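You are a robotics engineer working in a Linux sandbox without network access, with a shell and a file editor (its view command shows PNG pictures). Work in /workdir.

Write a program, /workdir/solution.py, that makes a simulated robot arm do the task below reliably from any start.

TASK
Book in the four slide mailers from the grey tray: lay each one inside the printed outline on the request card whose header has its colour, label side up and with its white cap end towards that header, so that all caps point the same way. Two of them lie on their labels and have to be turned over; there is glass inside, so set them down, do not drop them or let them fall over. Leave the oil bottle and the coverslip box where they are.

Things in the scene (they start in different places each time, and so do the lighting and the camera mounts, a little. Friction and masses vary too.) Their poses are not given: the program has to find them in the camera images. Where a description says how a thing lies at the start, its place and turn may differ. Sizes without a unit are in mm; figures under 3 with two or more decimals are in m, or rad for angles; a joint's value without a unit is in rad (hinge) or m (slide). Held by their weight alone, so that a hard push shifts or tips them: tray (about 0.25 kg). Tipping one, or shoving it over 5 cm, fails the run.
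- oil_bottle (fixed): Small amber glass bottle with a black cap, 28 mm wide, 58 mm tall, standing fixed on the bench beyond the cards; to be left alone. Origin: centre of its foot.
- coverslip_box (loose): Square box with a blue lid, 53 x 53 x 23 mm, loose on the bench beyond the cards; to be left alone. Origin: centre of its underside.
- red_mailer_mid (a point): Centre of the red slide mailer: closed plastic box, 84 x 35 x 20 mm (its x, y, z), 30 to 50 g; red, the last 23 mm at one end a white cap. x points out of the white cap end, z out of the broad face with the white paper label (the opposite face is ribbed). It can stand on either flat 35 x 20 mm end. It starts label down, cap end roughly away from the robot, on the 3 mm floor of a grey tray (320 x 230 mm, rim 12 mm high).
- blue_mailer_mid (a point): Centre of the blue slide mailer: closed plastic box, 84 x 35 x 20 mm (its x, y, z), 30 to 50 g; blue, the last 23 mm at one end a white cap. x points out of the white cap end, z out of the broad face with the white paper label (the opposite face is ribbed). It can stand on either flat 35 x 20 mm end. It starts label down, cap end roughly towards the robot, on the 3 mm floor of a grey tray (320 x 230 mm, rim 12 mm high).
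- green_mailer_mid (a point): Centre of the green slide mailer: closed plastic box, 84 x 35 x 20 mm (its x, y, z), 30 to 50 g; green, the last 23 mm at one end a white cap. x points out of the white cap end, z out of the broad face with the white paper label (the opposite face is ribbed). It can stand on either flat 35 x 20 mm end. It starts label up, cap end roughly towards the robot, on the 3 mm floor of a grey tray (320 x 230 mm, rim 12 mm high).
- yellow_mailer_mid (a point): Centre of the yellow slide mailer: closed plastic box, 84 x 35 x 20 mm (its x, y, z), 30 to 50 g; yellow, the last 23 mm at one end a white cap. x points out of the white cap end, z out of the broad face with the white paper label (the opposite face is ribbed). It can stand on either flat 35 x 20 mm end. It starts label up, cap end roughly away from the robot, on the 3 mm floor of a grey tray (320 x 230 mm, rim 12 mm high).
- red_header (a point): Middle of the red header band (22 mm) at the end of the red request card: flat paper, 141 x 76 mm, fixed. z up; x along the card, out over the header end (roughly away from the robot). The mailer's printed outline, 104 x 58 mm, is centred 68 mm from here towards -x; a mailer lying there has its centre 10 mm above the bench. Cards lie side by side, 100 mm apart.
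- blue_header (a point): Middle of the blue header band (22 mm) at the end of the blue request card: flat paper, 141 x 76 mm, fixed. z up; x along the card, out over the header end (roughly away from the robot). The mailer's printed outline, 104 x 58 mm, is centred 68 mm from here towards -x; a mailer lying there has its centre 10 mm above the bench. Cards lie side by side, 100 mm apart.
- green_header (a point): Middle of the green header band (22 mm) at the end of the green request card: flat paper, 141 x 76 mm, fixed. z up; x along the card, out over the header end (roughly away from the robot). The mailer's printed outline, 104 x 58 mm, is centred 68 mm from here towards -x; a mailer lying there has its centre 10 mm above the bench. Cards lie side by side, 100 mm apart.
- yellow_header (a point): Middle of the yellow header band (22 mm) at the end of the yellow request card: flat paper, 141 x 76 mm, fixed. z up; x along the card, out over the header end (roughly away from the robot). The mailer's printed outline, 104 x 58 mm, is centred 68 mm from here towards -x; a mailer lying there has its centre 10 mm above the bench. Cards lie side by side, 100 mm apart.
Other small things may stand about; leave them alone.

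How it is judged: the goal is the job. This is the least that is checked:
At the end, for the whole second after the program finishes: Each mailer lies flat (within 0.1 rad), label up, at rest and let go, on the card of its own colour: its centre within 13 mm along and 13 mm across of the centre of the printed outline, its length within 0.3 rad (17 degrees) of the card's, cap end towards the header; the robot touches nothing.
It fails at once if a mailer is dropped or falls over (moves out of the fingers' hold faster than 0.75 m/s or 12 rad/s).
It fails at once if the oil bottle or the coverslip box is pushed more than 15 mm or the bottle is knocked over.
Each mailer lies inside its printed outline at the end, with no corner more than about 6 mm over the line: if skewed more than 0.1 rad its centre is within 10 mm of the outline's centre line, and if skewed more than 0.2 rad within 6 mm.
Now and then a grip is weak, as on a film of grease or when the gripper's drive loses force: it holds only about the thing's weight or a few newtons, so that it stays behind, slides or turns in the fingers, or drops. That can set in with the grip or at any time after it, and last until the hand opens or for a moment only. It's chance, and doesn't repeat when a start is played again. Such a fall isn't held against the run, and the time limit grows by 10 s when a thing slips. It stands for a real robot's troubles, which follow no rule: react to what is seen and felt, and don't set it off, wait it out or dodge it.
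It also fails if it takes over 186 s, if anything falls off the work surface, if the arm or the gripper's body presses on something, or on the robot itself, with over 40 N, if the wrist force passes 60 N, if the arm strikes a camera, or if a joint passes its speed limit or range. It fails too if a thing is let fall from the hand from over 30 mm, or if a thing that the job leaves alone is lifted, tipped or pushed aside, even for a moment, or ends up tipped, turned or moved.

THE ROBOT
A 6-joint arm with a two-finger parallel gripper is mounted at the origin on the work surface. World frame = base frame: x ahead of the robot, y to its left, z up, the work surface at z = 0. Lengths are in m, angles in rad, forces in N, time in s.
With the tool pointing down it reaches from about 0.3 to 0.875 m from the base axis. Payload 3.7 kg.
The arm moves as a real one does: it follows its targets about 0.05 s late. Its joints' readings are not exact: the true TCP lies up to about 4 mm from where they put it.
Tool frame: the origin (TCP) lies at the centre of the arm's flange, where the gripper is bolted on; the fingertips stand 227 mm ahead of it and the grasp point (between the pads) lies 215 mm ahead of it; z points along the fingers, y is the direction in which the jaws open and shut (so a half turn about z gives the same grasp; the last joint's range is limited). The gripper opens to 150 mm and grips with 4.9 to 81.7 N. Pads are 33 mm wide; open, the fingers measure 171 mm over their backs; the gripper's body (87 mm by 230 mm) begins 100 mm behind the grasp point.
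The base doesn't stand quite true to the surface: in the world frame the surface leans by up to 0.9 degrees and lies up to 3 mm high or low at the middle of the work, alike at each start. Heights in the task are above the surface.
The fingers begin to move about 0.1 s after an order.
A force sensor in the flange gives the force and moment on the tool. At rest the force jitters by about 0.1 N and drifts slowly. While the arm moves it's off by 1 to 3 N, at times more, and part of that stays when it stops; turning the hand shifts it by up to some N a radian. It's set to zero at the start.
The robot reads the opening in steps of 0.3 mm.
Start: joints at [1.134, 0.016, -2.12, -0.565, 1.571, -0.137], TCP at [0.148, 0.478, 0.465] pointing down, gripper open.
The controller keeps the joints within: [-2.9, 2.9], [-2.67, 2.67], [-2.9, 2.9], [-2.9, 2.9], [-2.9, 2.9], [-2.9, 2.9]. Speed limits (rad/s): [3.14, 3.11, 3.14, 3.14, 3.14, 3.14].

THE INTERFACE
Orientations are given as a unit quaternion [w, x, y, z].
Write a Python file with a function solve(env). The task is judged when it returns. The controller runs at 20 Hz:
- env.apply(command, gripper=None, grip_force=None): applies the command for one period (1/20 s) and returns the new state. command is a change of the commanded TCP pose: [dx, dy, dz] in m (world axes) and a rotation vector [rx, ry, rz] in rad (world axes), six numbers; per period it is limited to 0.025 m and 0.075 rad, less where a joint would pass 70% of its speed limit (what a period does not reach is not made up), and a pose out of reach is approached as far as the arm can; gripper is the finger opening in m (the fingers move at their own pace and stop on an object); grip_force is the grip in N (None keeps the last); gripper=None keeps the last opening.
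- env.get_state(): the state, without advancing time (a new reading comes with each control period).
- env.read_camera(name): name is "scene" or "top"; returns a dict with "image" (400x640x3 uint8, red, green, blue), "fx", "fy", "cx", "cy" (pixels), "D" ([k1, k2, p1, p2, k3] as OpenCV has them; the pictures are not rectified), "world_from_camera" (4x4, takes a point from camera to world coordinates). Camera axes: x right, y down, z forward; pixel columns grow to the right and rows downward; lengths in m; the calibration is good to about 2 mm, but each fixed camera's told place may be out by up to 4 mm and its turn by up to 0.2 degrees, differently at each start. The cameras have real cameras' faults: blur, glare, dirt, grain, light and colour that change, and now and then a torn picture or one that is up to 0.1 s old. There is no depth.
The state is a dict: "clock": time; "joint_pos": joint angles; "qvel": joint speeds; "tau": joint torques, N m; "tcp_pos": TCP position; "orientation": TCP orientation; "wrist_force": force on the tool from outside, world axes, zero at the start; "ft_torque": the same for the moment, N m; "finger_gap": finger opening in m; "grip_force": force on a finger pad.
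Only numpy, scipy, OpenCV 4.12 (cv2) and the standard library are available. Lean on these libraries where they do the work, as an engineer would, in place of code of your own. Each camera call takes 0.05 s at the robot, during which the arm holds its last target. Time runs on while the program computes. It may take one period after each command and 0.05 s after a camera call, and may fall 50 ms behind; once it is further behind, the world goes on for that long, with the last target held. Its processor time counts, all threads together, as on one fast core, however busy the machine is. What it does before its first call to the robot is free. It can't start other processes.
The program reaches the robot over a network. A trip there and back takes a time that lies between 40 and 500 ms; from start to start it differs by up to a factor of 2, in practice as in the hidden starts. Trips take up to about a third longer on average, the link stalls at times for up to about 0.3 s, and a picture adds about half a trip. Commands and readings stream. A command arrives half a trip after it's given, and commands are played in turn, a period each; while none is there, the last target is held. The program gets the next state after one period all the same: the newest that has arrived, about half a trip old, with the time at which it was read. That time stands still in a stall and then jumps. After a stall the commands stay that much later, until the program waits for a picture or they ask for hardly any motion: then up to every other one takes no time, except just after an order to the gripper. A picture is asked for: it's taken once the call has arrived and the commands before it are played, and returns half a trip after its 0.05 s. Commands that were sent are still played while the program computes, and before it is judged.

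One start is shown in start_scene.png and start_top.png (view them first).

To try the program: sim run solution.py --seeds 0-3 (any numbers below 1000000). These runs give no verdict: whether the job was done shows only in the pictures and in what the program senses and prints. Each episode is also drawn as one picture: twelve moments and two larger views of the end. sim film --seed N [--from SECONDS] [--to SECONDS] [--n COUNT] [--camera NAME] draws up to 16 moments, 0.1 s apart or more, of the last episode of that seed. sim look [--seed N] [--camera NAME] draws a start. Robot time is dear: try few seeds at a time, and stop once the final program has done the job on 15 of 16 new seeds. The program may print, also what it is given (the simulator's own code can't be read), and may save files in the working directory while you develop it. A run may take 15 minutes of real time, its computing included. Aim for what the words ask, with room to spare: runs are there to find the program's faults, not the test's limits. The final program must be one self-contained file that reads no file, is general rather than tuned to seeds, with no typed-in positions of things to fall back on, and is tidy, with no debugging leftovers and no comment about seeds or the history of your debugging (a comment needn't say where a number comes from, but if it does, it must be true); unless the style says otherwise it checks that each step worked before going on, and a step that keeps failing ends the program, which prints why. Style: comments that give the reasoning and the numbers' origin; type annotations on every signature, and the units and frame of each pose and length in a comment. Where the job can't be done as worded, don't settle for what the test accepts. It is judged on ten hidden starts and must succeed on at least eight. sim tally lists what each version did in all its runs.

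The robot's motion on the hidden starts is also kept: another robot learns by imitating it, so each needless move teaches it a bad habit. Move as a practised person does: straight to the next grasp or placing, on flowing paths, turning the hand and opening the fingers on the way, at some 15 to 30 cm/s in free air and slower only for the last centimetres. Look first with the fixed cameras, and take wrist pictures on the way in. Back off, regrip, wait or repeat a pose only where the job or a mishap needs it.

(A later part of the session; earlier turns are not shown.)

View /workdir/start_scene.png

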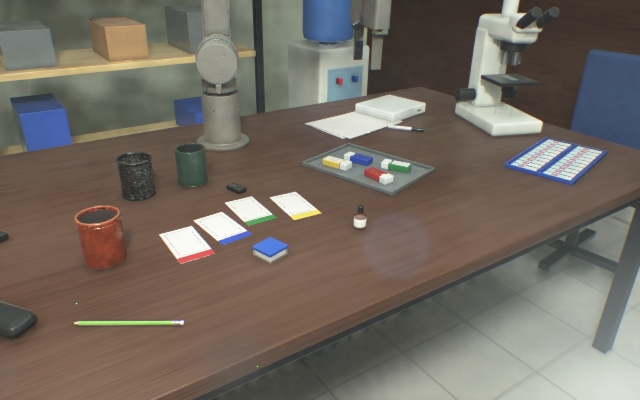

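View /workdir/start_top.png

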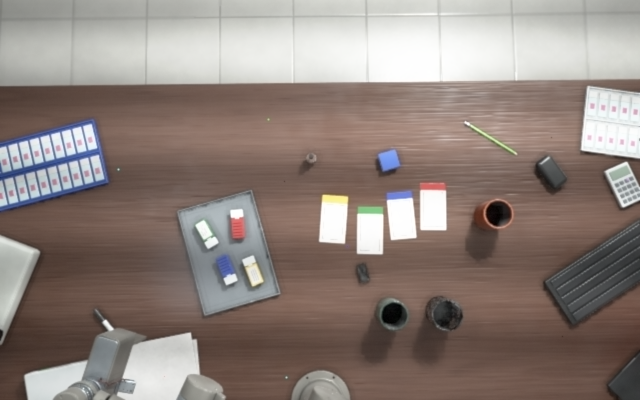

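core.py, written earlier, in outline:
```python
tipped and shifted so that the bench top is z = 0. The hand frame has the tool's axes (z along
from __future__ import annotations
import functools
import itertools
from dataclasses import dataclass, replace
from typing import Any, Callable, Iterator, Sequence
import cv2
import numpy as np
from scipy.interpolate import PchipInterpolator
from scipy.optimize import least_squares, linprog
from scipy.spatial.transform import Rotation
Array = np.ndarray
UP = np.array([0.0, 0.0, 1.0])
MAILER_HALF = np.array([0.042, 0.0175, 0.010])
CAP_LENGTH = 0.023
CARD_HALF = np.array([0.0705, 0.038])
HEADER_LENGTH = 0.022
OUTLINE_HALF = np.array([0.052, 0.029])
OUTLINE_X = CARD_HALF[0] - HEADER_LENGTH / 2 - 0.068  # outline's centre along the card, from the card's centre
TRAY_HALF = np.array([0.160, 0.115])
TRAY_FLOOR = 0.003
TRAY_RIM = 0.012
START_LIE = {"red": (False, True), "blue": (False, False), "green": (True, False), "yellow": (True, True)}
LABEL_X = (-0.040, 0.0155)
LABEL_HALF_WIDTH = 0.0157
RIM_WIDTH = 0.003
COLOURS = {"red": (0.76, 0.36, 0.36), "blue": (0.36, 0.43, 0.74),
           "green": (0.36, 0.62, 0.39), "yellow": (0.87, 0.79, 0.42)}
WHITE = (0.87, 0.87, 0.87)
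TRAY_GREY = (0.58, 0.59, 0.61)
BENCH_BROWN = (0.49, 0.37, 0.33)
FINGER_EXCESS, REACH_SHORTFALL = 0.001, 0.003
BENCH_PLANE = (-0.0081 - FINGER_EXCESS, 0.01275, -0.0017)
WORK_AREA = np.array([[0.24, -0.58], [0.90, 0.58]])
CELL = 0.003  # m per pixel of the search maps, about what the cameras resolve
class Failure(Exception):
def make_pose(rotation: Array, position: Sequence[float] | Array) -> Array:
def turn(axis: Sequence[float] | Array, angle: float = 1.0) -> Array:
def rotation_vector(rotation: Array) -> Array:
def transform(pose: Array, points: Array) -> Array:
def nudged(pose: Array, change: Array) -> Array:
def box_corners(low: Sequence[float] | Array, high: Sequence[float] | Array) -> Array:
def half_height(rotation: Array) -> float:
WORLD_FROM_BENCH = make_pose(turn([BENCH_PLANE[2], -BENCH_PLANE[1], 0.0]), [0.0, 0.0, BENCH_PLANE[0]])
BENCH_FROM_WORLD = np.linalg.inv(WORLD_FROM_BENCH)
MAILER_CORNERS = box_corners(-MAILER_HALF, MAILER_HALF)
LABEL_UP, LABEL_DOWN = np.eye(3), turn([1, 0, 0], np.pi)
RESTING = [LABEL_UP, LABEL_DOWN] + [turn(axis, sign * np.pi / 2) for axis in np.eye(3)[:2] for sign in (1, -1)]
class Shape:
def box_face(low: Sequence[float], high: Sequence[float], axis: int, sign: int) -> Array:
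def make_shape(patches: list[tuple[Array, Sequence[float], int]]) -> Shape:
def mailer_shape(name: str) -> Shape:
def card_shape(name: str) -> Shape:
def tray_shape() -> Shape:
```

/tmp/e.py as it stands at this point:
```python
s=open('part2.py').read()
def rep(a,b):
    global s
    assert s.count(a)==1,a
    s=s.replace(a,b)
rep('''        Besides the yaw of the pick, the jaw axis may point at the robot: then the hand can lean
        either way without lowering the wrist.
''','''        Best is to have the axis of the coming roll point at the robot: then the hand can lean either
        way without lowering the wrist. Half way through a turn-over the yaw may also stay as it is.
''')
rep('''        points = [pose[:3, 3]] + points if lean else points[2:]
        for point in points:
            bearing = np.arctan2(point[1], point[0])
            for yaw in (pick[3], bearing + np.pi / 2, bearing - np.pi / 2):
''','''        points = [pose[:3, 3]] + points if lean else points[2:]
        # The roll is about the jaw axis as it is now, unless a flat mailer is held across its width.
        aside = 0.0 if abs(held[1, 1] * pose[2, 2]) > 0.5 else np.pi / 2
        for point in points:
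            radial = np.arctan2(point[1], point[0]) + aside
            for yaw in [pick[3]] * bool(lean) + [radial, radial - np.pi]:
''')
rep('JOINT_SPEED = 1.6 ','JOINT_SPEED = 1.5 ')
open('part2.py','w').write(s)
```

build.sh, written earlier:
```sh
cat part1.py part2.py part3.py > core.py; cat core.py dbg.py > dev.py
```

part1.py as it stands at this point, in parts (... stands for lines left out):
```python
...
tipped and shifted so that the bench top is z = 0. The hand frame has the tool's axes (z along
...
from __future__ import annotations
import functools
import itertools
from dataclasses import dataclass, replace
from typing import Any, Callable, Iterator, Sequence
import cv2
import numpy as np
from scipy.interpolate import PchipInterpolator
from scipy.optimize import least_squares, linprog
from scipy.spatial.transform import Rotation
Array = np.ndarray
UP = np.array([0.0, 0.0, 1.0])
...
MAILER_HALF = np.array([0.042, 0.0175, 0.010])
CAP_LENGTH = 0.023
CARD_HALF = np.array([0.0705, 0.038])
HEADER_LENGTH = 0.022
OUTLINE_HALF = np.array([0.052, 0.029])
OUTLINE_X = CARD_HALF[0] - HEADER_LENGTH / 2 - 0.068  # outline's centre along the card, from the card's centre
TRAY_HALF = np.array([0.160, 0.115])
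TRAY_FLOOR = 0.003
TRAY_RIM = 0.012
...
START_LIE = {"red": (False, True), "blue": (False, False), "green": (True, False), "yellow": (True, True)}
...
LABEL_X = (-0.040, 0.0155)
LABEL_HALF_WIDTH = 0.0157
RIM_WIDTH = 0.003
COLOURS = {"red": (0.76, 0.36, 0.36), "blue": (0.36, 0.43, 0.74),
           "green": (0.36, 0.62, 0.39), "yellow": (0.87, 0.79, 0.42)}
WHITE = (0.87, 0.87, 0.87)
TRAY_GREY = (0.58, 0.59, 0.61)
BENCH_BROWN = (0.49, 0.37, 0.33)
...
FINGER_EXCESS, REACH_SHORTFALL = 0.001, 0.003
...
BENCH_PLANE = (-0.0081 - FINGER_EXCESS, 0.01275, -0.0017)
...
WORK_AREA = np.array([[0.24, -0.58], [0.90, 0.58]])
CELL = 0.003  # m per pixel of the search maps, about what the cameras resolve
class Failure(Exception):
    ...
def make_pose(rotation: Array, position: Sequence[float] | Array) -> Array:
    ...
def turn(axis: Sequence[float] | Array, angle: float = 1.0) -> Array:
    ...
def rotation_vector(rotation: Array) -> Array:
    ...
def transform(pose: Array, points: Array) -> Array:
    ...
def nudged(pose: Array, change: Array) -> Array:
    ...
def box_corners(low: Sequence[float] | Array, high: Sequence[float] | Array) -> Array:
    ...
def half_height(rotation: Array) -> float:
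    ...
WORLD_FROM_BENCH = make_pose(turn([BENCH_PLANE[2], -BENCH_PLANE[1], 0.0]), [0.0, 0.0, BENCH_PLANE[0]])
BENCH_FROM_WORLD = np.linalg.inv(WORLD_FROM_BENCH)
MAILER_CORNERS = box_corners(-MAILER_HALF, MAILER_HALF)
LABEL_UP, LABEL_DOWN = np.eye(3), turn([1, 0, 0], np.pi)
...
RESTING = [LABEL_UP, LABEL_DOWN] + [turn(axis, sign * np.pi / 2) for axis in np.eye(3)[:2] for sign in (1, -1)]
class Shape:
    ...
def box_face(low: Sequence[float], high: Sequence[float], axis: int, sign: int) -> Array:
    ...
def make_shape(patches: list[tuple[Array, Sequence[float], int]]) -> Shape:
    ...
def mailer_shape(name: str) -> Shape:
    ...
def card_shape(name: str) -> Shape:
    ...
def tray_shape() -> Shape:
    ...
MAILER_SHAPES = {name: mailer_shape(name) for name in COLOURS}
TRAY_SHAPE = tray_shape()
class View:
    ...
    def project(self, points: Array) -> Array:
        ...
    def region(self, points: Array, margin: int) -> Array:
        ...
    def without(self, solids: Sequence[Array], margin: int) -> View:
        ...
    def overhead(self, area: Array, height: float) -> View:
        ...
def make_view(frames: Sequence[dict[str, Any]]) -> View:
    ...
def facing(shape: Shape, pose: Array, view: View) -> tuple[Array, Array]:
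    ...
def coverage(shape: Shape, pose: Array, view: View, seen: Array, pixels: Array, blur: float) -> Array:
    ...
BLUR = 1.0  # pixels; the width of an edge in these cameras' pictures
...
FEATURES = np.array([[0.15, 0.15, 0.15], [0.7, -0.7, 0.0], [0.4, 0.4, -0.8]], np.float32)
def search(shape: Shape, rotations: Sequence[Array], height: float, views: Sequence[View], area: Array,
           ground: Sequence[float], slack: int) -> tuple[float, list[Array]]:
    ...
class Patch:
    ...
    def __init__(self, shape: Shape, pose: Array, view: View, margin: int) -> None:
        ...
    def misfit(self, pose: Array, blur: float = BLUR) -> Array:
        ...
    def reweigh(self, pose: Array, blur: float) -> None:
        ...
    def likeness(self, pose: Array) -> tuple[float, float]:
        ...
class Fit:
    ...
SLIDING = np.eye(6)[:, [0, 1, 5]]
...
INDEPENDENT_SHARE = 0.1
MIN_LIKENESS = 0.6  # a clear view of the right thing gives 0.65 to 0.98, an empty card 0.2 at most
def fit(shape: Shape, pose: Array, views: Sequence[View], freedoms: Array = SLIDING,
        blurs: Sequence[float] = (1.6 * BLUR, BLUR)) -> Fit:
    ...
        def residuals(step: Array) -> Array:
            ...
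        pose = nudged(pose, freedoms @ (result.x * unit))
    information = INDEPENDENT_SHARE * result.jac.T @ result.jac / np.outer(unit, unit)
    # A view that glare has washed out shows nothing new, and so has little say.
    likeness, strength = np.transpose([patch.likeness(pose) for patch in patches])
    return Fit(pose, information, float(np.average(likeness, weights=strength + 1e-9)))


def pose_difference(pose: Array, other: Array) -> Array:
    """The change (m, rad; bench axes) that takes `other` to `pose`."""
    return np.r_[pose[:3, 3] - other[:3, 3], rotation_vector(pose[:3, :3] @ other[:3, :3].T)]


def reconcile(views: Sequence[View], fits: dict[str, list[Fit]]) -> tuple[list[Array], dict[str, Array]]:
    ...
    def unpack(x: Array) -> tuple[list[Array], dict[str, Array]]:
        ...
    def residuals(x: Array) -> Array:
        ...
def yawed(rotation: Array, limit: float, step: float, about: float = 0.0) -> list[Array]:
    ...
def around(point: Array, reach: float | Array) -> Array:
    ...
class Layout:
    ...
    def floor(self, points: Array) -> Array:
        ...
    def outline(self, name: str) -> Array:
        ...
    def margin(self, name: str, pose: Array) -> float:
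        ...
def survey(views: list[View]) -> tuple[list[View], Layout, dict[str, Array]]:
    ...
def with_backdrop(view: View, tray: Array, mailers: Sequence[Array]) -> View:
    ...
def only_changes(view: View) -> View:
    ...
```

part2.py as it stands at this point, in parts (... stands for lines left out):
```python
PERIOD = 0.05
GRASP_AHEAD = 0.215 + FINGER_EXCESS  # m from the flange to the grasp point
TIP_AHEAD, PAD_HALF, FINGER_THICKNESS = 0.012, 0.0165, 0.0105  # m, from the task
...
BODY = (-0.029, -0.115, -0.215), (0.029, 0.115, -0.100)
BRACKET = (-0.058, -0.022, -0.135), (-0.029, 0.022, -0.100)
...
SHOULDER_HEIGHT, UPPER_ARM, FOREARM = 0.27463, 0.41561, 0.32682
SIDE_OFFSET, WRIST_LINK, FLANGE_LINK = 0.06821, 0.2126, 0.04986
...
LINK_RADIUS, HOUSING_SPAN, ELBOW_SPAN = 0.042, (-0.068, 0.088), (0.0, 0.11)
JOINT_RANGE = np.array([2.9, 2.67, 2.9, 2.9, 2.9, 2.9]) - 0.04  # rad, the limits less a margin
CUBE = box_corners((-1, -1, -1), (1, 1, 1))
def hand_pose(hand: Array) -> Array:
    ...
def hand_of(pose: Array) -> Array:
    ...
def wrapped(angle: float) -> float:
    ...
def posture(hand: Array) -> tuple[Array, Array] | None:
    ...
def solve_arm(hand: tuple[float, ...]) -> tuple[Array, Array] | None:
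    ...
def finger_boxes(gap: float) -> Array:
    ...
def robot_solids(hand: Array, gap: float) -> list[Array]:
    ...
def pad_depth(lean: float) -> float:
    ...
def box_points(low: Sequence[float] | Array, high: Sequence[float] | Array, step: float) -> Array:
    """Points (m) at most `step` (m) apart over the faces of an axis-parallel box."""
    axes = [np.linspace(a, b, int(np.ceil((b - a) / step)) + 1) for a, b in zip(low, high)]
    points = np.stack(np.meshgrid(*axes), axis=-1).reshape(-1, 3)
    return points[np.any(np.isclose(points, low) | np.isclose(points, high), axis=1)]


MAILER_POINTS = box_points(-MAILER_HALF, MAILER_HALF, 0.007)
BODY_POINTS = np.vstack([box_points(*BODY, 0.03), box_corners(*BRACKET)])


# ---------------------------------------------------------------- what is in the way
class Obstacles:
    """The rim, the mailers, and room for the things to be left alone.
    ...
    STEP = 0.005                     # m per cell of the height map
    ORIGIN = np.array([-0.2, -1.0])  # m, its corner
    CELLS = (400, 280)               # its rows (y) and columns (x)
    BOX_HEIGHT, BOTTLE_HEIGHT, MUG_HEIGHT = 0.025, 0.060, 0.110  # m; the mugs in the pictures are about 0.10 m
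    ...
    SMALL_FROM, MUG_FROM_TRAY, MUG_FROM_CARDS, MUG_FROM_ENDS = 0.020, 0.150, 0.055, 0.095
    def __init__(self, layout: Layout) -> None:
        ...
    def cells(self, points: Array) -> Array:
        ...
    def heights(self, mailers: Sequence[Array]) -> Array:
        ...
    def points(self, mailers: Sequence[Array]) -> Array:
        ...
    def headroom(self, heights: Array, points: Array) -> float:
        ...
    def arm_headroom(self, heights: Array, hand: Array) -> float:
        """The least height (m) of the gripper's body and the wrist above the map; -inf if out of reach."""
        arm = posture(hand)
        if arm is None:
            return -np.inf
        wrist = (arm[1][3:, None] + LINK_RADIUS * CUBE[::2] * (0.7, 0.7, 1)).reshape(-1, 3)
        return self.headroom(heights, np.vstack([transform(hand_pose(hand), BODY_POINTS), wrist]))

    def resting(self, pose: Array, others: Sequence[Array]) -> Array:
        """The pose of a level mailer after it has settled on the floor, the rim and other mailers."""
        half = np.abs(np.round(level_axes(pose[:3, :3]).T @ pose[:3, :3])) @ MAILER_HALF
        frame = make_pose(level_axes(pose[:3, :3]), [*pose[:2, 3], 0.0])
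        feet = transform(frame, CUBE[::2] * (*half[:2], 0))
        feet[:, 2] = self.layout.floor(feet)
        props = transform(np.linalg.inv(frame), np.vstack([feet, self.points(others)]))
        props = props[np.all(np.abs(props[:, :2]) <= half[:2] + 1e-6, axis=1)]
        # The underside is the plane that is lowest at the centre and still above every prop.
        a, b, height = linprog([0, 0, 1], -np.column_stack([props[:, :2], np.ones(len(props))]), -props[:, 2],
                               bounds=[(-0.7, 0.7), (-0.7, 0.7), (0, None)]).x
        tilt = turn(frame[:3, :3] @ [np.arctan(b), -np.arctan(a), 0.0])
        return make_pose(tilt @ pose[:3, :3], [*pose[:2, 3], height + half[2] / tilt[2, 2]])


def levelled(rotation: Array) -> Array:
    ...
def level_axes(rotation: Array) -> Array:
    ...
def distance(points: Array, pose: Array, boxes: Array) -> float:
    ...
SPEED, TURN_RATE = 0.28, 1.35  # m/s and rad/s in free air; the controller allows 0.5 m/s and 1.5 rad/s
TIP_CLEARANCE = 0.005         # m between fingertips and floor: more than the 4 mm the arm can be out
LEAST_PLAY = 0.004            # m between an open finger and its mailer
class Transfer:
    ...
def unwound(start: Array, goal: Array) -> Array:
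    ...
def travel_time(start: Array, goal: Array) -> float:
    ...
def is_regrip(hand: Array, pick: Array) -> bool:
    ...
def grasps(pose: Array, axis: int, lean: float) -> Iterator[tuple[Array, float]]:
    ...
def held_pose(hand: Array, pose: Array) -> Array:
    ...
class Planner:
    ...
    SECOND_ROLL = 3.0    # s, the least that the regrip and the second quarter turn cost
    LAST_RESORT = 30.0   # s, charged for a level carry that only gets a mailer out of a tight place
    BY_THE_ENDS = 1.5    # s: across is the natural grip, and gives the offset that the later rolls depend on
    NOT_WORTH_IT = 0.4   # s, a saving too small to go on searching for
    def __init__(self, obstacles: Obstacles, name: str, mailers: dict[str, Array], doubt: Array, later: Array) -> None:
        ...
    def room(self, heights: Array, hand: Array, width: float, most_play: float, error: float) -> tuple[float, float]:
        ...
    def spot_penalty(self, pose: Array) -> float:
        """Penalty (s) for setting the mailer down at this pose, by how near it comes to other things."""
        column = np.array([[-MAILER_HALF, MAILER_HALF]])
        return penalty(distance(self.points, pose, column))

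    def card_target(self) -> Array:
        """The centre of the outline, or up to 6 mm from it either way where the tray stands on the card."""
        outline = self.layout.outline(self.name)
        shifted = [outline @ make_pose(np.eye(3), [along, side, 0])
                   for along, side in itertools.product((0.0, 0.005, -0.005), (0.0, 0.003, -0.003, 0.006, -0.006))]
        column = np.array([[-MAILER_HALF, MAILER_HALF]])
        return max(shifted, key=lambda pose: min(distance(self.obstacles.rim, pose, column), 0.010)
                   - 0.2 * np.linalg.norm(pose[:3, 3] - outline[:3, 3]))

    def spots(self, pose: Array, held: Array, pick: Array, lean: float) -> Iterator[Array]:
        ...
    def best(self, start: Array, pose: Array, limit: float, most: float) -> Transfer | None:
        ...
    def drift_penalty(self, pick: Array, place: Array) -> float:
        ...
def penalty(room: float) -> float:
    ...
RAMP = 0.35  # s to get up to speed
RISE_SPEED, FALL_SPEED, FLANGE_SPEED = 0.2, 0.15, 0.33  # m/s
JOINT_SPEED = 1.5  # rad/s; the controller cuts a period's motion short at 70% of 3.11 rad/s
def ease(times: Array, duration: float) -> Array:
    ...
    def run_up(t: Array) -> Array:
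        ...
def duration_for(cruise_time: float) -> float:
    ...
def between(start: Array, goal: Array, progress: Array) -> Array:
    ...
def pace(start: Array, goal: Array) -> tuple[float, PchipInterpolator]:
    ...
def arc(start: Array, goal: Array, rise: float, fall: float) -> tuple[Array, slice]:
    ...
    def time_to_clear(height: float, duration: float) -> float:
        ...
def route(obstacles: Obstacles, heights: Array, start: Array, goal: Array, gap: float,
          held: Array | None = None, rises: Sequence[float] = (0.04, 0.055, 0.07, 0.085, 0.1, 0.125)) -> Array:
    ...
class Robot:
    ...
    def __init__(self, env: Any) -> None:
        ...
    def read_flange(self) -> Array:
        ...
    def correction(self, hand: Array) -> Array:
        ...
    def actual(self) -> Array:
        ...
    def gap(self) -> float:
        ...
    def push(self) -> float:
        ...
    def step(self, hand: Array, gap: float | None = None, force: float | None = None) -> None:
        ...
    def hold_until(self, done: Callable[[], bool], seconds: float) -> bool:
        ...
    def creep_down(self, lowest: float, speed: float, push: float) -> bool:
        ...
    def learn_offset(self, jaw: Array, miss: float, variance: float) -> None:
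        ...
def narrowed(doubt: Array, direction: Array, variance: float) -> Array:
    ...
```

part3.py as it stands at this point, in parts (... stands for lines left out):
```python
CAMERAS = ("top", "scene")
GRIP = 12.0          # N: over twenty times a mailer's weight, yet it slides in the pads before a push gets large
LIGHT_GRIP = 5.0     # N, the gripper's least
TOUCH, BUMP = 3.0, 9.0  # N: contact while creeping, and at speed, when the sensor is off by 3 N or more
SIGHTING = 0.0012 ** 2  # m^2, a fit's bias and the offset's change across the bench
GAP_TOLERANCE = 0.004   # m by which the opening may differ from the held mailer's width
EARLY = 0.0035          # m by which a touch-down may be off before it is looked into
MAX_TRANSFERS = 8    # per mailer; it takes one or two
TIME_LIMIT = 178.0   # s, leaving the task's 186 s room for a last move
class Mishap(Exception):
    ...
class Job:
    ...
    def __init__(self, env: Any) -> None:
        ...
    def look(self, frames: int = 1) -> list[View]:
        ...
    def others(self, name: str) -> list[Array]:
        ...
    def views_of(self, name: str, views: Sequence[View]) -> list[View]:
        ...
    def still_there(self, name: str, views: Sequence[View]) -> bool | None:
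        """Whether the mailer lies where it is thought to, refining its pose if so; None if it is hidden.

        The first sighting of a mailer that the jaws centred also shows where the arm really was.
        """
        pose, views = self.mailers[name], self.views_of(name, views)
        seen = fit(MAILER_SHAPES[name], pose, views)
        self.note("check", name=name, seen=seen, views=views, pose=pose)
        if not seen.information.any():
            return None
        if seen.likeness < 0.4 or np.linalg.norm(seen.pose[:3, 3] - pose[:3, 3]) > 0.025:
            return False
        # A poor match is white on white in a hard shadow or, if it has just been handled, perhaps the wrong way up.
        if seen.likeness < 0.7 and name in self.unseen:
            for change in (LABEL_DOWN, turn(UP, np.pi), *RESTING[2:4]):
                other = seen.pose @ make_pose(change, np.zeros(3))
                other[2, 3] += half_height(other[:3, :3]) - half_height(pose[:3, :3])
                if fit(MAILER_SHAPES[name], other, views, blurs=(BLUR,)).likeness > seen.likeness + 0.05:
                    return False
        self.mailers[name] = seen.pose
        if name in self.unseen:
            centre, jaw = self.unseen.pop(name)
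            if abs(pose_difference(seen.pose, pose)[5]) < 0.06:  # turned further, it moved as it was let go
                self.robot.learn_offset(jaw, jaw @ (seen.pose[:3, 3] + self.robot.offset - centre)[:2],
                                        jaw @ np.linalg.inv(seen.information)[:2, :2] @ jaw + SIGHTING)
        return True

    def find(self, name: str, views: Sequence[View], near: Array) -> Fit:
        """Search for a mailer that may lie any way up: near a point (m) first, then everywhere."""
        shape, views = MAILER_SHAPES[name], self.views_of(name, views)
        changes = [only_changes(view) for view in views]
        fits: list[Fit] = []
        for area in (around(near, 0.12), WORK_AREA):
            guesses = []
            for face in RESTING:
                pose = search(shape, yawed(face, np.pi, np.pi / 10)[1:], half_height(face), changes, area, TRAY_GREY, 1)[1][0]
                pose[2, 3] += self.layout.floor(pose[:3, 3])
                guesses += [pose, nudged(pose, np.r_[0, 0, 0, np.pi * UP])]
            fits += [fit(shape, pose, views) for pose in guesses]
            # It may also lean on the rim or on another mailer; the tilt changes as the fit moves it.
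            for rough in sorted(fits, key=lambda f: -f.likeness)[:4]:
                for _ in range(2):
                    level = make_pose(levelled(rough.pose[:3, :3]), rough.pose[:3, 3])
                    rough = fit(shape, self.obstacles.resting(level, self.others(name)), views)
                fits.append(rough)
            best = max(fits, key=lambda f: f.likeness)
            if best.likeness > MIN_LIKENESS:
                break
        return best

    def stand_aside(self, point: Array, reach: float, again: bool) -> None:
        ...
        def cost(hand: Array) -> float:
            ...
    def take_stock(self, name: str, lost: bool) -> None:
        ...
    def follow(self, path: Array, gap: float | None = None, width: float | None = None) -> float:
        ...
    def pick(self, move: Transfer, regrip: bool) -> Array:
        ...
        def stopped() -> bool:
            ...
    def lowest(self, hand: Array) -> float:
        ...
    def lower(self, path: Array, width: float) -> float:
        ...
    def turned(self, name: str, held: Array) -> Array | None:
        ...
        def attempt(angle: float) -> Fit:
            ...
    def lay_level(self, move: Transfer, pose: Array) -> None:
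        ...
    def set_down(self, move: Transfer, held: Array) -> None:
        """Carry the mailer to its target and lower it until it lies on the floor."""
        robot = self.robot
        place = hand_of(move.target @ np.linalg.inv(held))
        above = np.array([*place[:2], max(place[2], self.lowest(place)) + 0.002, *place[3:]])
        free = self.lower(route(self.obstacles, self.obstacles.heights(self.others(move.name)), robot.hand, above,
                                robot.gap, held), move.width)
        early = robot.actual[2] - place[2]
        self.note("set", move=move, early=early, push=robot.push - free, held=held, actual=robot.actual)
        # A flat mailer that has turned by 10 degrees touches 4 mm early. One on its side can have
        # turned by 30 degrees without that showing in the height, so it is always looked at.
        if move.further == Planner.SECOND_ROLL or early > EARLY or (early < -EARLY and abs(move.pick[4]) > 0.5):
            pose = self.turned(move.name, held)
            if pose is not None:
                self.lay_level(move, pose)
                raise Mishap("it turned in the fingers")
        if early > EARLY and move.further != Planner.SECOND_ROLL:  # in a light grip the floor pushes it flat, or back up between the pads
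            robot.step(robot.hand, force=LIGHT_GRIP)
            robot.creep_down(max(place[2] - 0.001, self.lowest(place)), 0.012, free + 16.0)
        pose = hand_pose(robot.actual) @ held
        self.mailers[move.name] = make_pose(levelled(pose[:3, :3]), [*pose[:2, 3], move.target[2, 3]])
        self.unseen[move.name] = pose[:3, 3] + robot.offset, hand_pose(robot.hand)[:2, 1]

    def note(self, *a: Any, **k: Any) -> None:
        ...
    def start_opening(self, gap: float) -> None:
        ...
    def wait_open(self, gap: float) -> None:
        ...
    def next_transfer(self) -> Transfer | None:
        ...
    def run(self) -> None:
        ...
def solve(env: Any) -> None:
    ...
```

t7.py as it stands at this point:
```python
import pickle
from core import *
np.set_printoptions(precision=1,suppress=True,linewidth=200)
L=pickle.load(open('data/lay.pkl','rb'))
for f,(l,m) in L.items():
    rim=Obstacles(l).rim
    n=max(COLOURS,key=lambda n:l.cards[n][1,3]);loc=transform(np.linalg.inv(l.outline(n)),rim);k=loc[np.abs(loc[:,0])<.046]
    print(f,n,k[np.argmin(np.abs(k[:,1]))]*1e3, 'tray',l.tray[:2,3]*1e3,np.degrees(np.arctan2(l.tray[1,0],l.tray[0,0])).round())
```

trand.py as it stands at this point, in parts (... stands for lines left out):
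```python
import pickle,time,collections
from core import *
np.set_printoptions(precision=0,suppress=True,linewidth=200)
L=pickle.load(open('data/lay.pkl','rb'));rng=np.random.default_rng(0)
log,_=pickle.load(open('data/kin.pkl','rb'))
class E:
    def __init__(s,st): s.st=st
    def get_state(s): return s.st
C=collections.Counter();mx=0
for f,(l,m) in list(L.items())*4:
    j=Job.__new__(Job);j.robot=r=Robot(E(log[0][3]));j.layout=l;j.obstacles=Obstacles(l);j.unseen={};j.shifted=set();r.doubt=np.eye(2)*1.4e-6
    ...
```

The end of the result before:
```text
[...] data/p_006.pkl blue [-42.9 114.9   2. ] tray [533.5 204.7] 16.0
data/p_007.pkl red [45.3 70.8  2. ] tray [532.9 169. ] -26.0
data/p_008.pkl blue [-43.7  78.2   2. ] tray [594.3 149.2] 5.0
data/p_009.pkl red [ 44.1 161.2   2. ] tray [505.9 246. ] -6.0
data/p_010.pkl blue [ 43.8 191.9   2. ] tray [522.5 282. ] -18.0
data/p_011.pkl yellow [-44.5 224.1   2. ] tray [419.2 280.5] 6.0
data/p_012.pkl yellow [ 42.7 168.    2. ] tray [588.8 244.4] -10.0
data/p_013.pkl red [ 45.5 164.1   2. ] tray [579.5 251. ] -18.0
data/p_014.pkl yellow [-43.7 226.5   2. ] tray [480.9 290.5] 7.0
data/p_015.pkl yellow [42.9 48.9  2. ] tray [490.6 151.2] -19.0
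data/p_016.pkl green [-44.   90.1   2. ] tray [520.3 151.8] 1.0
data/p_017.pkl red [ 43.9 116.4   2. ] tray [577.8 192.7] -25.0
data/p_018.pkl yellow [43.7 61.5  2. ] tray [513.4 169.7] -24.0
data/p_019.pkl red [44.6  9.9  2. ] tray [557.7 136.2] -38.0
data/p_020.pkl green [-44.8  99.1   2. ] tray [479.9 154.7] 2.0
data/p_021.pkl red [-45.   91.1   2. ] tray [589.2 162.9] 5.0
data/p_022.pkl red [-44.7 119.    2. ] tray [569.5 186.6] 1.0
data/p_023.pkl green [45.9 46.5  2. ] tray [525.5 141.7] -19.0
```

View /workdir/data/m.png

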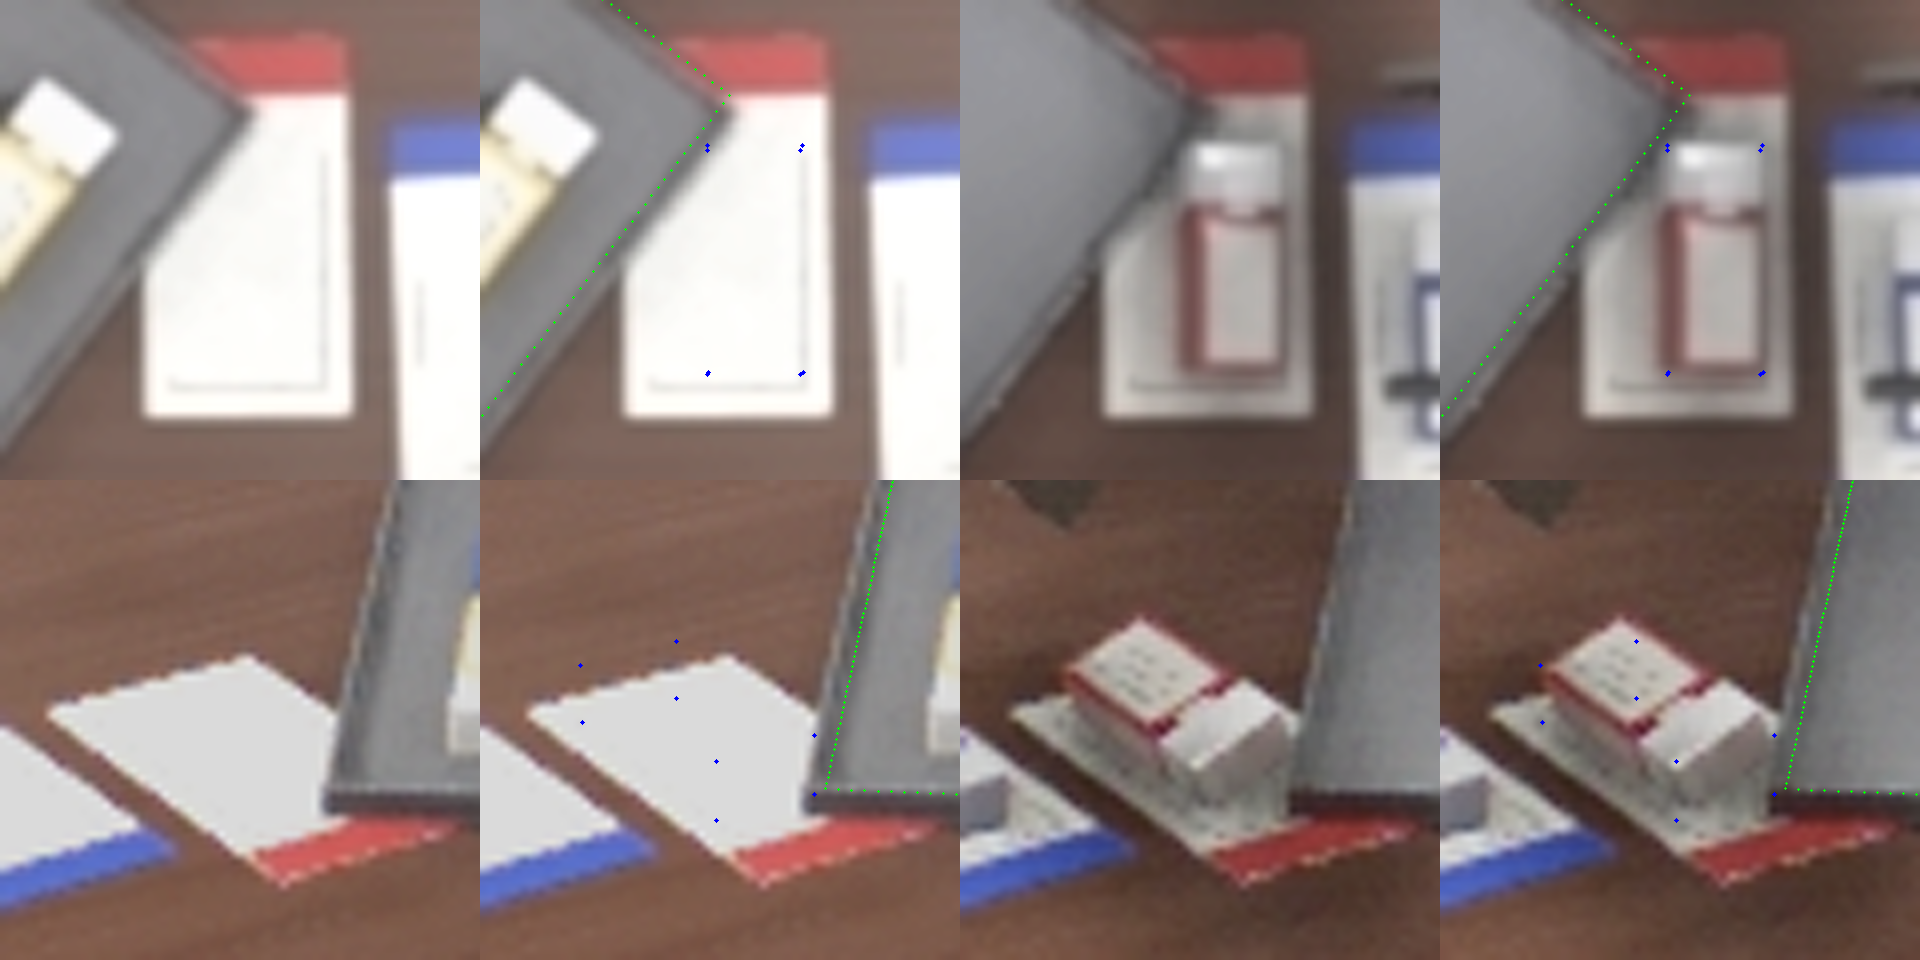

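```bash
cd /workdir; export OMP_NUM_THREADS=1 OPENBLAS_NUM_THREADS=1; cat > t8.py <<'EOF'
import pickle,glob,core
from core import *
np.set_printoptions(precision=2,suppress=True,linewidth=200)
T0=TRAY_HALF.copy()
for f in sorted(glob.glob('data/p_0*'))[::2]+['data/p_019.pkl']:
    d=pickle.load(open(f,'rb'));core.TRAY_HALF=T0;v,l,m=survey([make_view(d[n]) for n in CAMERAS])
    solids=[transform(p,MAILER_CORNERS) for p in m.values()]+[transform(p,card_shape(n).quads) for n,p in l.cards.items()]
    vs=[x.without(solids,1) for x in v];out=[]
    for vv in ([vs[0]],[vs[1]]):
        P=[Patch(TRAY_SHAPE,l.tray,x,5) for x in vv]
        for p in P:p.reweigh(l.tray,1.)
        def res(x):
            core.TRAY_HALF=T0+x[3:5]*1e-3;s=tray_shape()
            for p in P:p.shape=s
            return np.concatenate([(p.misfit(nudged(l.tray,SLIDING@(x[:3]*[1e-3,1e-3,1e-2])))*p.weight).ravel() for p in P])
        out.append(least_squares(res,np.zeros(5),max_nfev=10).x)
    print(f,*out)
EOF
python t8.py
cat > t9.py <<'EOF'
import pickle,glob,time
from core import *
np.set_printoptions(precision=2,suppress=True,linewidth=200)
for f in sorted(glob.glob('data/run_*')):
    log,rec,lay,first=pickle.load(open(f,'rb'))
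    if 'backdrop' not in first[0] or first[0]['backdrop'] is None: continue
    for r in rec:
        if r[0]!='check' or r[1]['pose'][1,3]>0 or r[1]['seen']['likeness']<.4: continue
        k=r[1];vs=[View(cv2.imdecode(v['image'],1).astype('float32')/160,v['lens'],v['camera'],cv2.imdecode(v['free'],0),a['backdrop']) for v,a in zip(k['views'],first)]
        S=MAILER_SHAPES[k['name']];p=k['seen']['pose'];t=time.time()
        b=fit(S,p,vs,blurs=(BLUR,));o=[]
        for ax,a in ((0,.25),(0,-.25),(1,.14),(1,-.14)):
            q=p@make_pose(turn(np.eye(3)[ax],a),[0,0,0]);q[2,3]+=half_height(q[:3,:3])-.01
            o.append(fit(S,q,vs,blurs=(BLUR,)).likeness-b.likeness)
        t=time.time()-t
        g=fit(S,p,vs,np.eye(6),blurs=(BLUR,BLUR))
        print(f[-7:-4],k['name'],'%.0f like %.2f'%(r[-1],b.likeness),np.array(o),'6dof %.2f'%(g.likeness-b.likeness),pose_difference(g.pose,p)[2:5]*[1e3,1,1],'sd',np.sqrt(np.diag(np.linalg.inv(g.information)))[3:5],'sh',[round(Patch(S,p,v,2).share,1) for v in vs],'%.2f'%t)
EOF
python t9.py
```

```text
data/p_000.pkl [-0.75 -0.93  0.16 -1.31 -1.07] [-1.31  0.58 -0.05  1.61  0.15]
data/p_002.pkl [ 0.35 -0.63 -0.11 -0.94  0.58] [-0.59  0.91 -0.19  0.21  0.47]
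data/p_004.pkl [ 0.76 -0.13 -0.21 -1.86 -3.  ] [-0.9  -0.06 -0.06  1.2  -0.47]
data/p_006.pkl [ 0.14 -1.27 -0.3  -0.7  -0.3 ] [-0.14  0.52  0.19  0.18  0.43]
data/p_008.pkl [ 0.28  0.68 -0.21 -0.81 -0.48] [-0.1  -0.83  0.13  0.14 -0.42]
data/p_010.pkl [ 1.17 -1.6   0.01 -2.27  0.31] [-0.18 -0.04  0.11  0.25 -0.12]
data/p_012.pkl [-0.05  2.72  0.22  1.87  1.61] [-0.03 -2.41  0.31  0.2  -1.36]
data/p_014.pkl [-0.35 -0.23 -0.03 -0.98 -0.05] [ 0.2   0.07 -0.24 -0.38 -0.3 ]
data/p_016.pkl [ 0.21 -0.59 -0.14 -0.94  0.23] [-0.35  0.18  0.01  0.57 -0.9 ]
data/p_018.pkl [-0.33 -0.27 -0.02 -0.94 -0.34] [ 0.86  0.57 -0.09  0.82 -0.46]
data/p_020.pkl [-0.6  -0.34 -0.13 -1.66 -0.38] [ 0.18 -0.01 -0.11  0.69 -0.2 ]
data/p_022.pkl [-0.71 -1.17  0.51 -3.33  0.75] [-0.    0.26 -0.3   0.27 -0.07]
data/p_019.pkl [-2.61 -0.17 -0.15  0.34  1.42] [-1.45 -0.6   0.1   1.64  1.31]
419 yellow 10 like 0.83 [-0.06 -0.05 -0.05 -0.13] 6dof 0.01 [-0.09 -0.    0.02] sd [0.03 0.01] sh [1.0, 1.0] 0.05
419 green 18 like 0.91 [-0.04 -0.07 -0.04 -0.14] 6dof 0.01 [-3.44  0.04  0.03] sd [0.03 0.01] sh [1.0, 1.0] 0.05
419 red 32 like 0.84 [-0.05 -0.09 -0.05 -0.15] 6dof 0.01 [ 1.08 -0.01  0.03] sd [0.03 0.01] sh [1.0, 1.0] 0.05
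419 blue 45 like 0.84 [-0.04 -0.14 -0.07 -0.23] 6dof -0.00 [ 0.41 -0.02  0.03] sd [0.03 0.01] sh [1.0, 1.0] 0.05
496 yellow 10 like 0.79 [-0.05 -0.14 -0.04 -0.16] 6dof 0.00 [-0.59  0.03  0.01] sd [0.03 0.01] sh [1.0, 1.0] 0.04
496 green 18 like 0.82 [-0.09 -0.17 -0.15 -0.15] 6dof 0.00 [-1.05 -0.01  0.02] sd [0.02 0.01] sh [1.0, 1.0] 0.04
496 red 30 like 0.82 [-0.04 -0.12 -0.11 -0.11] 6dof 0.01 [-0.52  0.03  0.02] sd [0.02 0.01] sh [1.0, 1.0] 0.04
496 blue 42 like 0.82 [-0.09 -0.23 -0.16 -0.17] 6dof 0.00 [-1.15 -0.    0.01] sd [0.02 0.01] sh [1.0, 1.0] 0.05
506 green 26 like 0.82 [-0.15 -0.16 -0.17 -0.15] 6dof 0.00 [-0.46 -0.03  0.  ] sd [0.02 0.01] sh [1.0, 1.0] 0.04
506 green 32 like 0.86 [-0.06 -0.08 -0.08 -0.18] 6dof 0.00 [-6.59 -0.01  0.01] sd [0.02 0.01] sh [0.0, 1.0] 0.04
516 yellow 14 like 0.78 [-0.07 -0.09 -0.13 -0.08] 6dof 0.00 [-1.34 -0.02  0.02] sd [0.03 0.01] sh [1.0, 1.0] 0.04
516 green 23 like 0.78 [-0.13 -0.14 -0.17 -0.1 ] 6dof 0.01 [-1.17 -0.03  0.02] sd [0.02 0.01] sh [1.0, 1.0] 0.05
516 green 30 like 0.77 [-0.13 -0.15 -0.2  -0.1 ] 6dof 0.01 [-0.98 -0.02  0.02] sd [0.02 0.01] sh [1.0, 1.0] 0.04
516 yellow 30 like 0.79 [-0.09 -0.11 -0.17 -0.1 ] 6dof 0.00 [-1.28  0.01  0.01] sd [0.03 0.01] sh [1.0, 1.0] 0.04
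516 green 46 like 0.86 [-0.11 -0.05 -0.1  -0.15] 6dof -0.00 [-2.79 -0.03  0.01] sd [0.02 0.01] sh [0.0, 1.0] 0.04
516 yellow 46 like 0.81 [-0.04 -0.1  -0.02 -0.08] 6dof -0.00 [-1.38 -0.03  0.02] sd [0.03 0.01] sh [0.4, 1.0] 0.05
516 red 58 like 0.82 [-0.12 -0.13 -0.18 -0.14] 6dof 0.00 [-0.63  0.01  0.02] sd [0.02 0.01] sh [1.0, 1.0] 0.04
516 blue 73 like 0.72 [-0.17 -0.07 -0.11 -0.12] 6dof 0.01 [-0.55 -0.03  0.02] sd [0.03 0.01] sh [1.0, 1.0] 0.05
522 yellow 11 like 0.77 [-0.09 -0.09 -0.08 -0.14] 6dof 0.01 [-1.48 -0.01  0.01] sd [0.03 0.01] sh [1.0, 1.0] 0.05
522 yellow 16 like 0.80 [-0.08 -0.1  -0.07 -0.12] 6dof 0.01 [-1.77 -0.02  0.02] sd [0.03 0.01] sh [1.0, 1.0] 0.05
522 yellow 32 like 0.77 [-0.07 -0.09 -0.06 -0.1 ] 6dof 0.01 [-1.35  0.    0.02] sd [0.03 0.01] sh [1.0, 1.0] 0.06
522 yellow 47 like 0.78 [-0.06 -0.09 -0.05 -0.11] 6dof -0.00 [-1.34 -0.01  0.02] sd [0.03 0.01] sh [1.0, 1.0] 0.04
522 blue 58 like 0.83 [-0.   -0.02 -0.03 -0.12] 6dof 0.01 [0.98 0.08 0.02] sd [0.04 0.02] sh [0.0, 1.0] 0.04
522 red 67 like 0.85 [-0.09 -0.18 -0.17 -0.14] 6dof 0.00 [-1.03 -0.    0.02] sd [0.02 0.01] sh [1.0, 1.0] 0.05
522 green 73 like 0.82 [-0.07 -0.05 -0.06 -0.18] 6dof 0.00 [-2.06 -0.02  0.01] sd [0.03 0.01] sh [0.0, 1.0] 0.03
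522 red 77 like 0.75 [-0.1  -0.11 -0.11 -0.1 ] 6dof 0.01 [-1.13 -0.02  0.02] sd [0.03 0.01] sh [1.0, 1.0] 0.05
525 yellow 11 like 0.82 [-0.1  -0.13 -0.16 -0.08] 6dof 0.00 [-1.52  0.01  0.02] sd [0.02 0.01] sh [1.0, 1.0] 0.06
525 green 19 like 0.45 [-0.19 -0.02 -0.13 -0.11] 6dof -0.01 [-3.92 -0.02  0.04] sd [0.03 0.02] sh [0.0, 1.0] 0.04
525 green 24 like 0.45 [-0.12 -0.02 -0.1  -0.09] 6dof -0.00 [-3.52 -0.01  0.05] sd [0.03 0.01] sh [0.0, 1.0] 0.04
525 green 32 like 0.81 [-0.1  -0.2  -0.22 -0.15] 6dof 0.01 [-0.56  0.03  0.02] sd [0.02 0.01] sh [1.0, 1.0] 0.04
525 blue 32 like 0.83 [-0.13 -0.18 -0.2  -0.09] 6dof 0.00 [-0.68  0.    0.02] sd [0.02 0.01] sh [1.0, 1.0] 0.05
525 red 48 like 0.75 [-0.16 -0.12 -0.11 -0.06] 6dof 0.01 [-1.03 -0.02  0.02] sd [0.02 0.01] sh [1.0, 1.0] 0.04
532 yellow 11 like 0.75 [-0.11 -0.07 -0.12 -0.05] 6dof 0.01 [-2.   -0.02  0.03] sd [0.02 0.02] sh [1.0, 1.0] 0.06
532 green 19 like 0.74 [-0.18 -0.09 -0.17 -0.06] 6dof 0.02 [-1.02 -0.05  0.02] sd [0.03 0.01] sh [1.0, 1.0] 0.06
532 red 30 like 0.81 [-0.15 -0.16 -0.18 -0.13] 6dof -0.00 [-0.48  0.02  0.02] sd [0.02 0.01] sh [1.0, 1.0] 0.05
532 blue 40 like 0.80 [-0.15 -0.14 -0.19 -0.09] 6dof 0.01 [-1.01 -0.03  0.02] sd [0.02 0.01] sh [1.0, 1.0] 0.05
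533 yellow 12 like 0.75 [-0.09 -0.16 -0.07 -0.14] 6dof 0.03 [-2.4   0.01  0.02] sd [0.02 0.01] sh [1.0, 1.0] 0.06
533 green 20 like 0.79 [-0.06 -0.21 -0.15 -0.15] 6dof 0.01 [-0.99  0.04  0.02] sd [0.03 0.01] sh [1.0, 1.0] 0.04
533 red 32 like 0.77 [-0.07 -0.19 -0.11 -0.15] 6dof 0.01 [-1.23  0.01  0.03] sd [0.03 0.01] sh [1.0, 1.0] 0.05
533 blue 42 like 0.83 [-0.09 -0.22 -0.15 -0.17] 6dof 0.01 [-0.45  0.05  0.02] sd [0.02 0.01] sh [1.0, 1.0] 0.05
Traceback (most recent call last):
  File "/workdir/t9.py", line 9, in <module>
    k=r[1];vs=[View(cv2.imdecode(v['image'],1).astype('float32')/160,v['lens'],v['camera'],cv2.imdecode(v['free'],0),a['backdrop']) for v,a in zip(k['views'],first)]
                    ~~~~~~~~~~~~^^^^^^^^^^^^^^
cv2.error: OpenCV(4.12.0) /io/opencv/modules/imgcodecs/src/loadsave.cpp:1268: error: (-215:Assertion failed) buf.checkVector(1, CV_8U) > 0 in function 'imdecode_'
```

```bash
cd /workdir; export OMP_NUM_THREADS=1 OPENBLAS_NUM_THREADS=1; rm data/run_540.pkl data/run_549.pkl; python t9.py | tail -n +41
```

```text
543 yellow 12 like 0.79 [-0.09 -0.06 -0.12 -0.1 ] 6dof 0.00 [-1.54 -0.01  0.02] sd [0.03 0.01] sh [1.0, 1.0] 0.05
543 red 23 like 0.81 [-0.15 -0.15 -0.19 -0.16] 6dof 0.00 [-0.62 -0.02  0.01] sd [0.03 0.01] sh [1.0, 1.0] 0.04
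543 green 31 like 0.78 [-0.16 -0.13 -0.18 -0.12] 6dof 0.01 [-0.88 -0.04  0.02] sd [0.03 0.01] sh [1.0, 1.0] 0.04
543 blue 44 like 0.74 [-0.11 -0.09 -0.12 -0.11] 6dof 0.00 [-0.73 -0.03  0.04] sd [0.04 0.02] sh [1.0, 1.0] 0.05
558 yellow 13 like 0.76 [-0.1  -0.12 -0.18 -0.11] 6dof 0.01 [-1.53  0.04  0.02] sd [0.03 0.01] sh [1.0, 1.0] 0.05
558 green 19 like 0.79 [-0.07 -0.19 -0.18 -0.1 ] 6dof 0.01 [-0.57  0.04  0.01] sd [0.03 0.01] sh [1.0, 1.0] 0.05
558 blue 32 like 0.78 [-0.1  -0.18 -0.22 -0.14] 6dof 0.01 [-0.53  0.04  0.02] sd [0.03 0.01] sh [1.0, 1.0] 0.05
558 red 42 like 0.65 [ 0.14 -0.08  0.06 -0.02] 6dof 0.16 [5.26 0.34 0.04] sd [0.03 0.01] sh [1.0, 1.0] 0.04
594 yellow 12 like 0.65 [-0.03 -0.08 -0.09 -0.04] 6dof 0.01 [-1.04  0.04  0.03] sd [0.03 0.01] sh [1.0, 1.0] 0.05
594 green 19 like 0.72 [-0.02 -0.13 -0.13 -0.07] 6dof 0.00 [-1.08  0.02  0.03] sd [0.03 0.01] sh [1.0, 1.0] 0.05
594 red 31 like 0.68 [ 0.01 -0.16 -0.04 -0.07] 6dof 0.02 [-0.98  0.05  0.03] sd [0.03 0.01] sh [1.0, 1.0] 0.05
594 blue 43 like 0.63 [-0.04 -0.15 -0.18 -0.09] 6dof -0.00 [-0.74  0.06  0.03] sd [0.03 0.01] sh [1.0, 1.0] 0.04
623 yellow 12 like 0.73 [-0.08 -0.08 -0.13 -0.05] 6dof -0.00 [-1.42 -0.03  0.01] sd [0.03 0.01] sh [1.0, 1.0] 0.05
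623 green 19 like 0.76 [-0.13 -0.17 -0.22 -0.15] 6dof 0.00 [-0.52  0.03  0.02] sd [0.02 0.01] sh [1.0, 1.0] 0.04
623 green 34 like 0.76 [-0.13 -0.1  -0.15 -0.09] 6dof 0.00 [-0.5  -0.01  0.01] sd [0.03 0.01] sh [1.0, 1.0] 0.05
623 yellow 34 like 0.74 [-0.07 -0.07 -0.11 -0.04] 6dof -0.00 [-1.41 -0.03  0.01] sd [0.03 0.01] sh [1.0, 1.0] 0.05
623 blue 42 like 0.79 [-0.14 -0.11 -0.18 -0.11] 6dof -0.00 [-0.36  0.02  0.01] sd [0.02 0.01] sh [1.0, 1.0] 0.04
623 green 48 like 0.76 [-0.13 -0.1  -0.15 -0.1 ] 6dof 0.00 [-0.57 -0.01  0.01] sd [0.03 0.01] sh [1.0, 1.0] 0.04
623 yellow 48 like 0.74 [-0.07 -0.08 -0.12 -0.04] 6dof -0.00 [-1.47 -0.03  0.02] sd [0.03 0.01] sh [1.0, 1.0] 0.05
623 blue 48 like 0.79 [-0.13 -0.11 -0.17 -0.1 ] 6dof -0.00 [-0.33  0.02  0.01] sd [0.02 0.01] sh [1.0, 1.0] 0.04
623 red 61 like 0.73 [-0.12 -0.09 -0.15 -0.04] 6dof 0.01 [-0.57 -0.04  0.01] sd [0.03 0.01] sh [1.0, 1.0] 0.05
```

```bash
cd /workdir; export OMP_NUM_THREADS=1 OPENBLAS_NUM_THREADS=1; cat > /tmp/e.py <<'EOF'
def edit(f,pairs):
    s=open(f).read()
    for a,b in pairs:
        assert s.count(a)==1,a
        s=s.replace(a,b)
    open(f,'w').write(s)
edit('part1.py',[('''def pose_difference(''','''def propped(name: str, flat: Fit, views: Sequence[View]) -> Fit | None:
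    """A mailer's fit with all six freedoms, if that shows it to be tipped from how it was first fitted.

    For a mailer that does lie flat, this fit tips by up to 0.08 rad and gains up to 0.03 in likeness.
    """
    free = fit(MAILER_SHAPES[name], flat.pose, views, np.eye(6), blurs=(BLUR, BLUR))
    if np.linalg.norm(pose_difference(free.pose, flat.pose)[3:5]) < 0.1 or free.likeness < flat.likeness + 0.035:
        return None
    free.pose[2, 3] = max(free.pose[2, 3], half_height(free.pose[:3, :3]))
    return free


def pose_difference(''')])
edit('part2.py',[('''    def resting(self''','''    def sidestep(self, card: Array, hand: Array, held: Array, gap: float) -> Array:
        """The shift (m) across a card, away from the tray, at which a hand and its mailer clear the rim.

        `held` is the mailer's pose in the hand frame and `gap` the fingers' opening (m). The 7 mm
        asked for cover the errors in the tray's place and in the placing, about 3 mm each.
        """
        away = card[:3, 1] * np.sign(card[:3, 1] @ (card - self.layout.tray)[:3, 3])
        for size in np.arange(0.0, 0.036, 0.005):
            pose = nudged(hand_pose(hand), np.r_[size * away, 0, 0, 0])
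            if min(distance(self.rim, pose, finger_boxes(gap)), distance(self.rim, pose @ held, MAILER_BOX)) > 0.007:
                break
        return size * away

    def resting(self'''),
('''MAILER_POINTS = box''','''MAILER_BOX = np.array([[-MAILER_HALF, MAILER_HALF]])
MAILER_POINTS = box'''),
('''        column = np.array([[-MAILER_HALF, MAILER_HALF]])
        return penalty(distance(self.points, pose, column))''','''        return penalty(distance(self.points, pose, MAILER_BOX))'''),
('''        column = np.array([[-MAILER_HALF, MAILER_HALF]])
        return max(shifted, key=lambda pose: min(distance(self.obstacles.rim, pose, column), 0.010)''','''        return max(shifted, key=lambda pose: min(distance(self.obstacles.rim, pose, MAILER_BOX), 0.010)'''),
])
edit('part3.py',[('''            if abs(pose_difference(seen.pose, pose)[5]) < 0.06:''','''            tipped = propped(name, seen, views)
            if tipped is not None:
                self.mailers[name] = tipped.pose
                self.refound.add(name)
            elif abs(pose_difference(seen.pose, pose)[5]) < 0.06:'''),
('''            best = max(fits, key=lambda f: f.likeness)
            if best.likeness > MIN''','''            best = max(fits, key=lambda f: f.likeness)
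            best = propped(name, best, views) or best
            if best.likeness > MIN'''),
('''        free = self.lower(route(self.obstacles, self.obstacles.heights(self.others(move.name)), robot.hand, above,
                                robot.gap, held), move.width)
''','''        # Where the tray stands on the card the mailer comes down beside the rim and slides in, so that it
        # cannot land on the rim. At worst it moves the tray by the few millimetres that it needs.
        beside = above.copy()
        if move.further == 0:
            beside[:3] += self.obstacles.sidestep(self.layout.cards[move.name], place, held, move.width)
        path = route(self.obstacles, self.obstacles.heights(self.others(move.name)), robot.hand, beside, robot.gap, held)
        if np.any(beside != above):
            path = np.vstack([path, arc(path[-1], unwound(path[-1], above), 0.0, 0.0)[0]])
        free = self.lower(path, move.width)
''')])
EOF
python /tmp/e.py; sh build.sh; cat > t10.py <<'EOF'
import pickle
from core import *
L=pickle.load(open('data/lay.pkl','rb'))
log,_=pickle.load(open('data/kin.pkl','rb'))
class E:
    def __init__(s,st): s.st=st
    def get_state(s): return s.st
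import copy
for f,(l,m) in list(L.items())+[('sh%d'%k,k) if 0 else ('shift%d'%k,(Layout({n:nudged(p,np.r_[0,k*1e-3,0,0,0,0]) for n,p in L[g][0].cards.items()},L[g][0].tray),L[g][1])) for g in('data/p_019.pkl','data/p_001.pkl') for k in (5,12,20)]:
    j=Job.__new__(Job);j.robot=r=Robot(E(log[0][3]));j.layout=l;j.mailers=dict(m);j.obstacles=Obstacles(l);j.unseen={};j.shifted=set();o=[]
    for k in range(10):
        mv=j.next_transfer()
        if not mv:break
        if mv.further==30:j.shifted.add(mv.name)
        s=j.obstacles.sidestep(l.cards[mv.name],mv.place,held_pose(mv.pick,j.mailers[mv.name]),mv.width) if mv.further==0 else np.zeros(3)
        o.append('%s%.0f%s'%(mv.name[0],mv.cost,' SIDE%.0f'%(s[1]*1e3) if s.any() else ''))
        jaw=hand_pose(mv.place)[:2,1];r.learn_offset(jaw,0,1.5e-6)
        r.hand=mv.place;j.mailers[mv.name]=mv.target
    print(f,*o)
EOF
python t10.py
```

```text
data/p_000.pkl y5 g8 r9 r4 b10 b6
data/p_001.pkl y4 g8 r8 r4 b10 b4
data/p_002.pkl y8 g9 r10 r4 b10 b6
data/p_003.pkl y7 g8 b10 b6 r9 r5
data/p_004.pkl y5 r9 r4 g7 b12 b5
data/p_005.pkl y5 r10 r4 g9 b10 b5
data/p_006.pkl y7 g9 r9 r4 b9 b5
data/p_007.pkl y6 g8 r9 r4 b9 b5
data/p_008.pkl y6 g8 r9 r5 b10 b5
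data/p_009.pkl y5 g9 r9 r4 b8 b4
data/p_010.pkl y4 g9 b10 b4 r10 r5
data/p_011.pkl y4 g9 r10 r5 b11 b6
data/p_012.pkl y5 b10 b6 g9 r16 r5
data/p_013.pkl y9 g9 r8 r4 b9 b4
data/p_014.pkl y4 g10 r10 r5 b10 b5
data/p_015.pkl y4 g8 b10 b4 r9 r5
data/p_016.pkl y6 g12 r11 r6 b13 b7
data/p_017.pkl y6 g8 r9 r4 b10 b5
data/p_018.pkl y6 g8 r9 r4 b10 b6
data/p_019.pkl y8 g8 b9 b4 r13 r8 SIDE-5
data/p_020.pkl y4 g9 b9 b4 r9 r5
data/p_021.pkl y9 r9 r4 g6 b9 b5
data/p_022.pkl y6 g9 r8 r4 b9 b6
data/p_023.pkl y5 g10 b9 b5 r13 r5
shift5 y8 g8 b8 b4 r20 r15 SIDE-10
shift12 y8 g8 b8 b4 r33 r35 r29 SIDE-20
shift20 y8 g8 b8 b4 r33 r34 r31 SIDE-35
shift5 y4 g8 r9 r4 b10 b4
shift12 y4 g8 b10 b4 r12 r8 SIDE-5
shift20 y4 g8 b10 b4 r28 r23 SIDE-15
```

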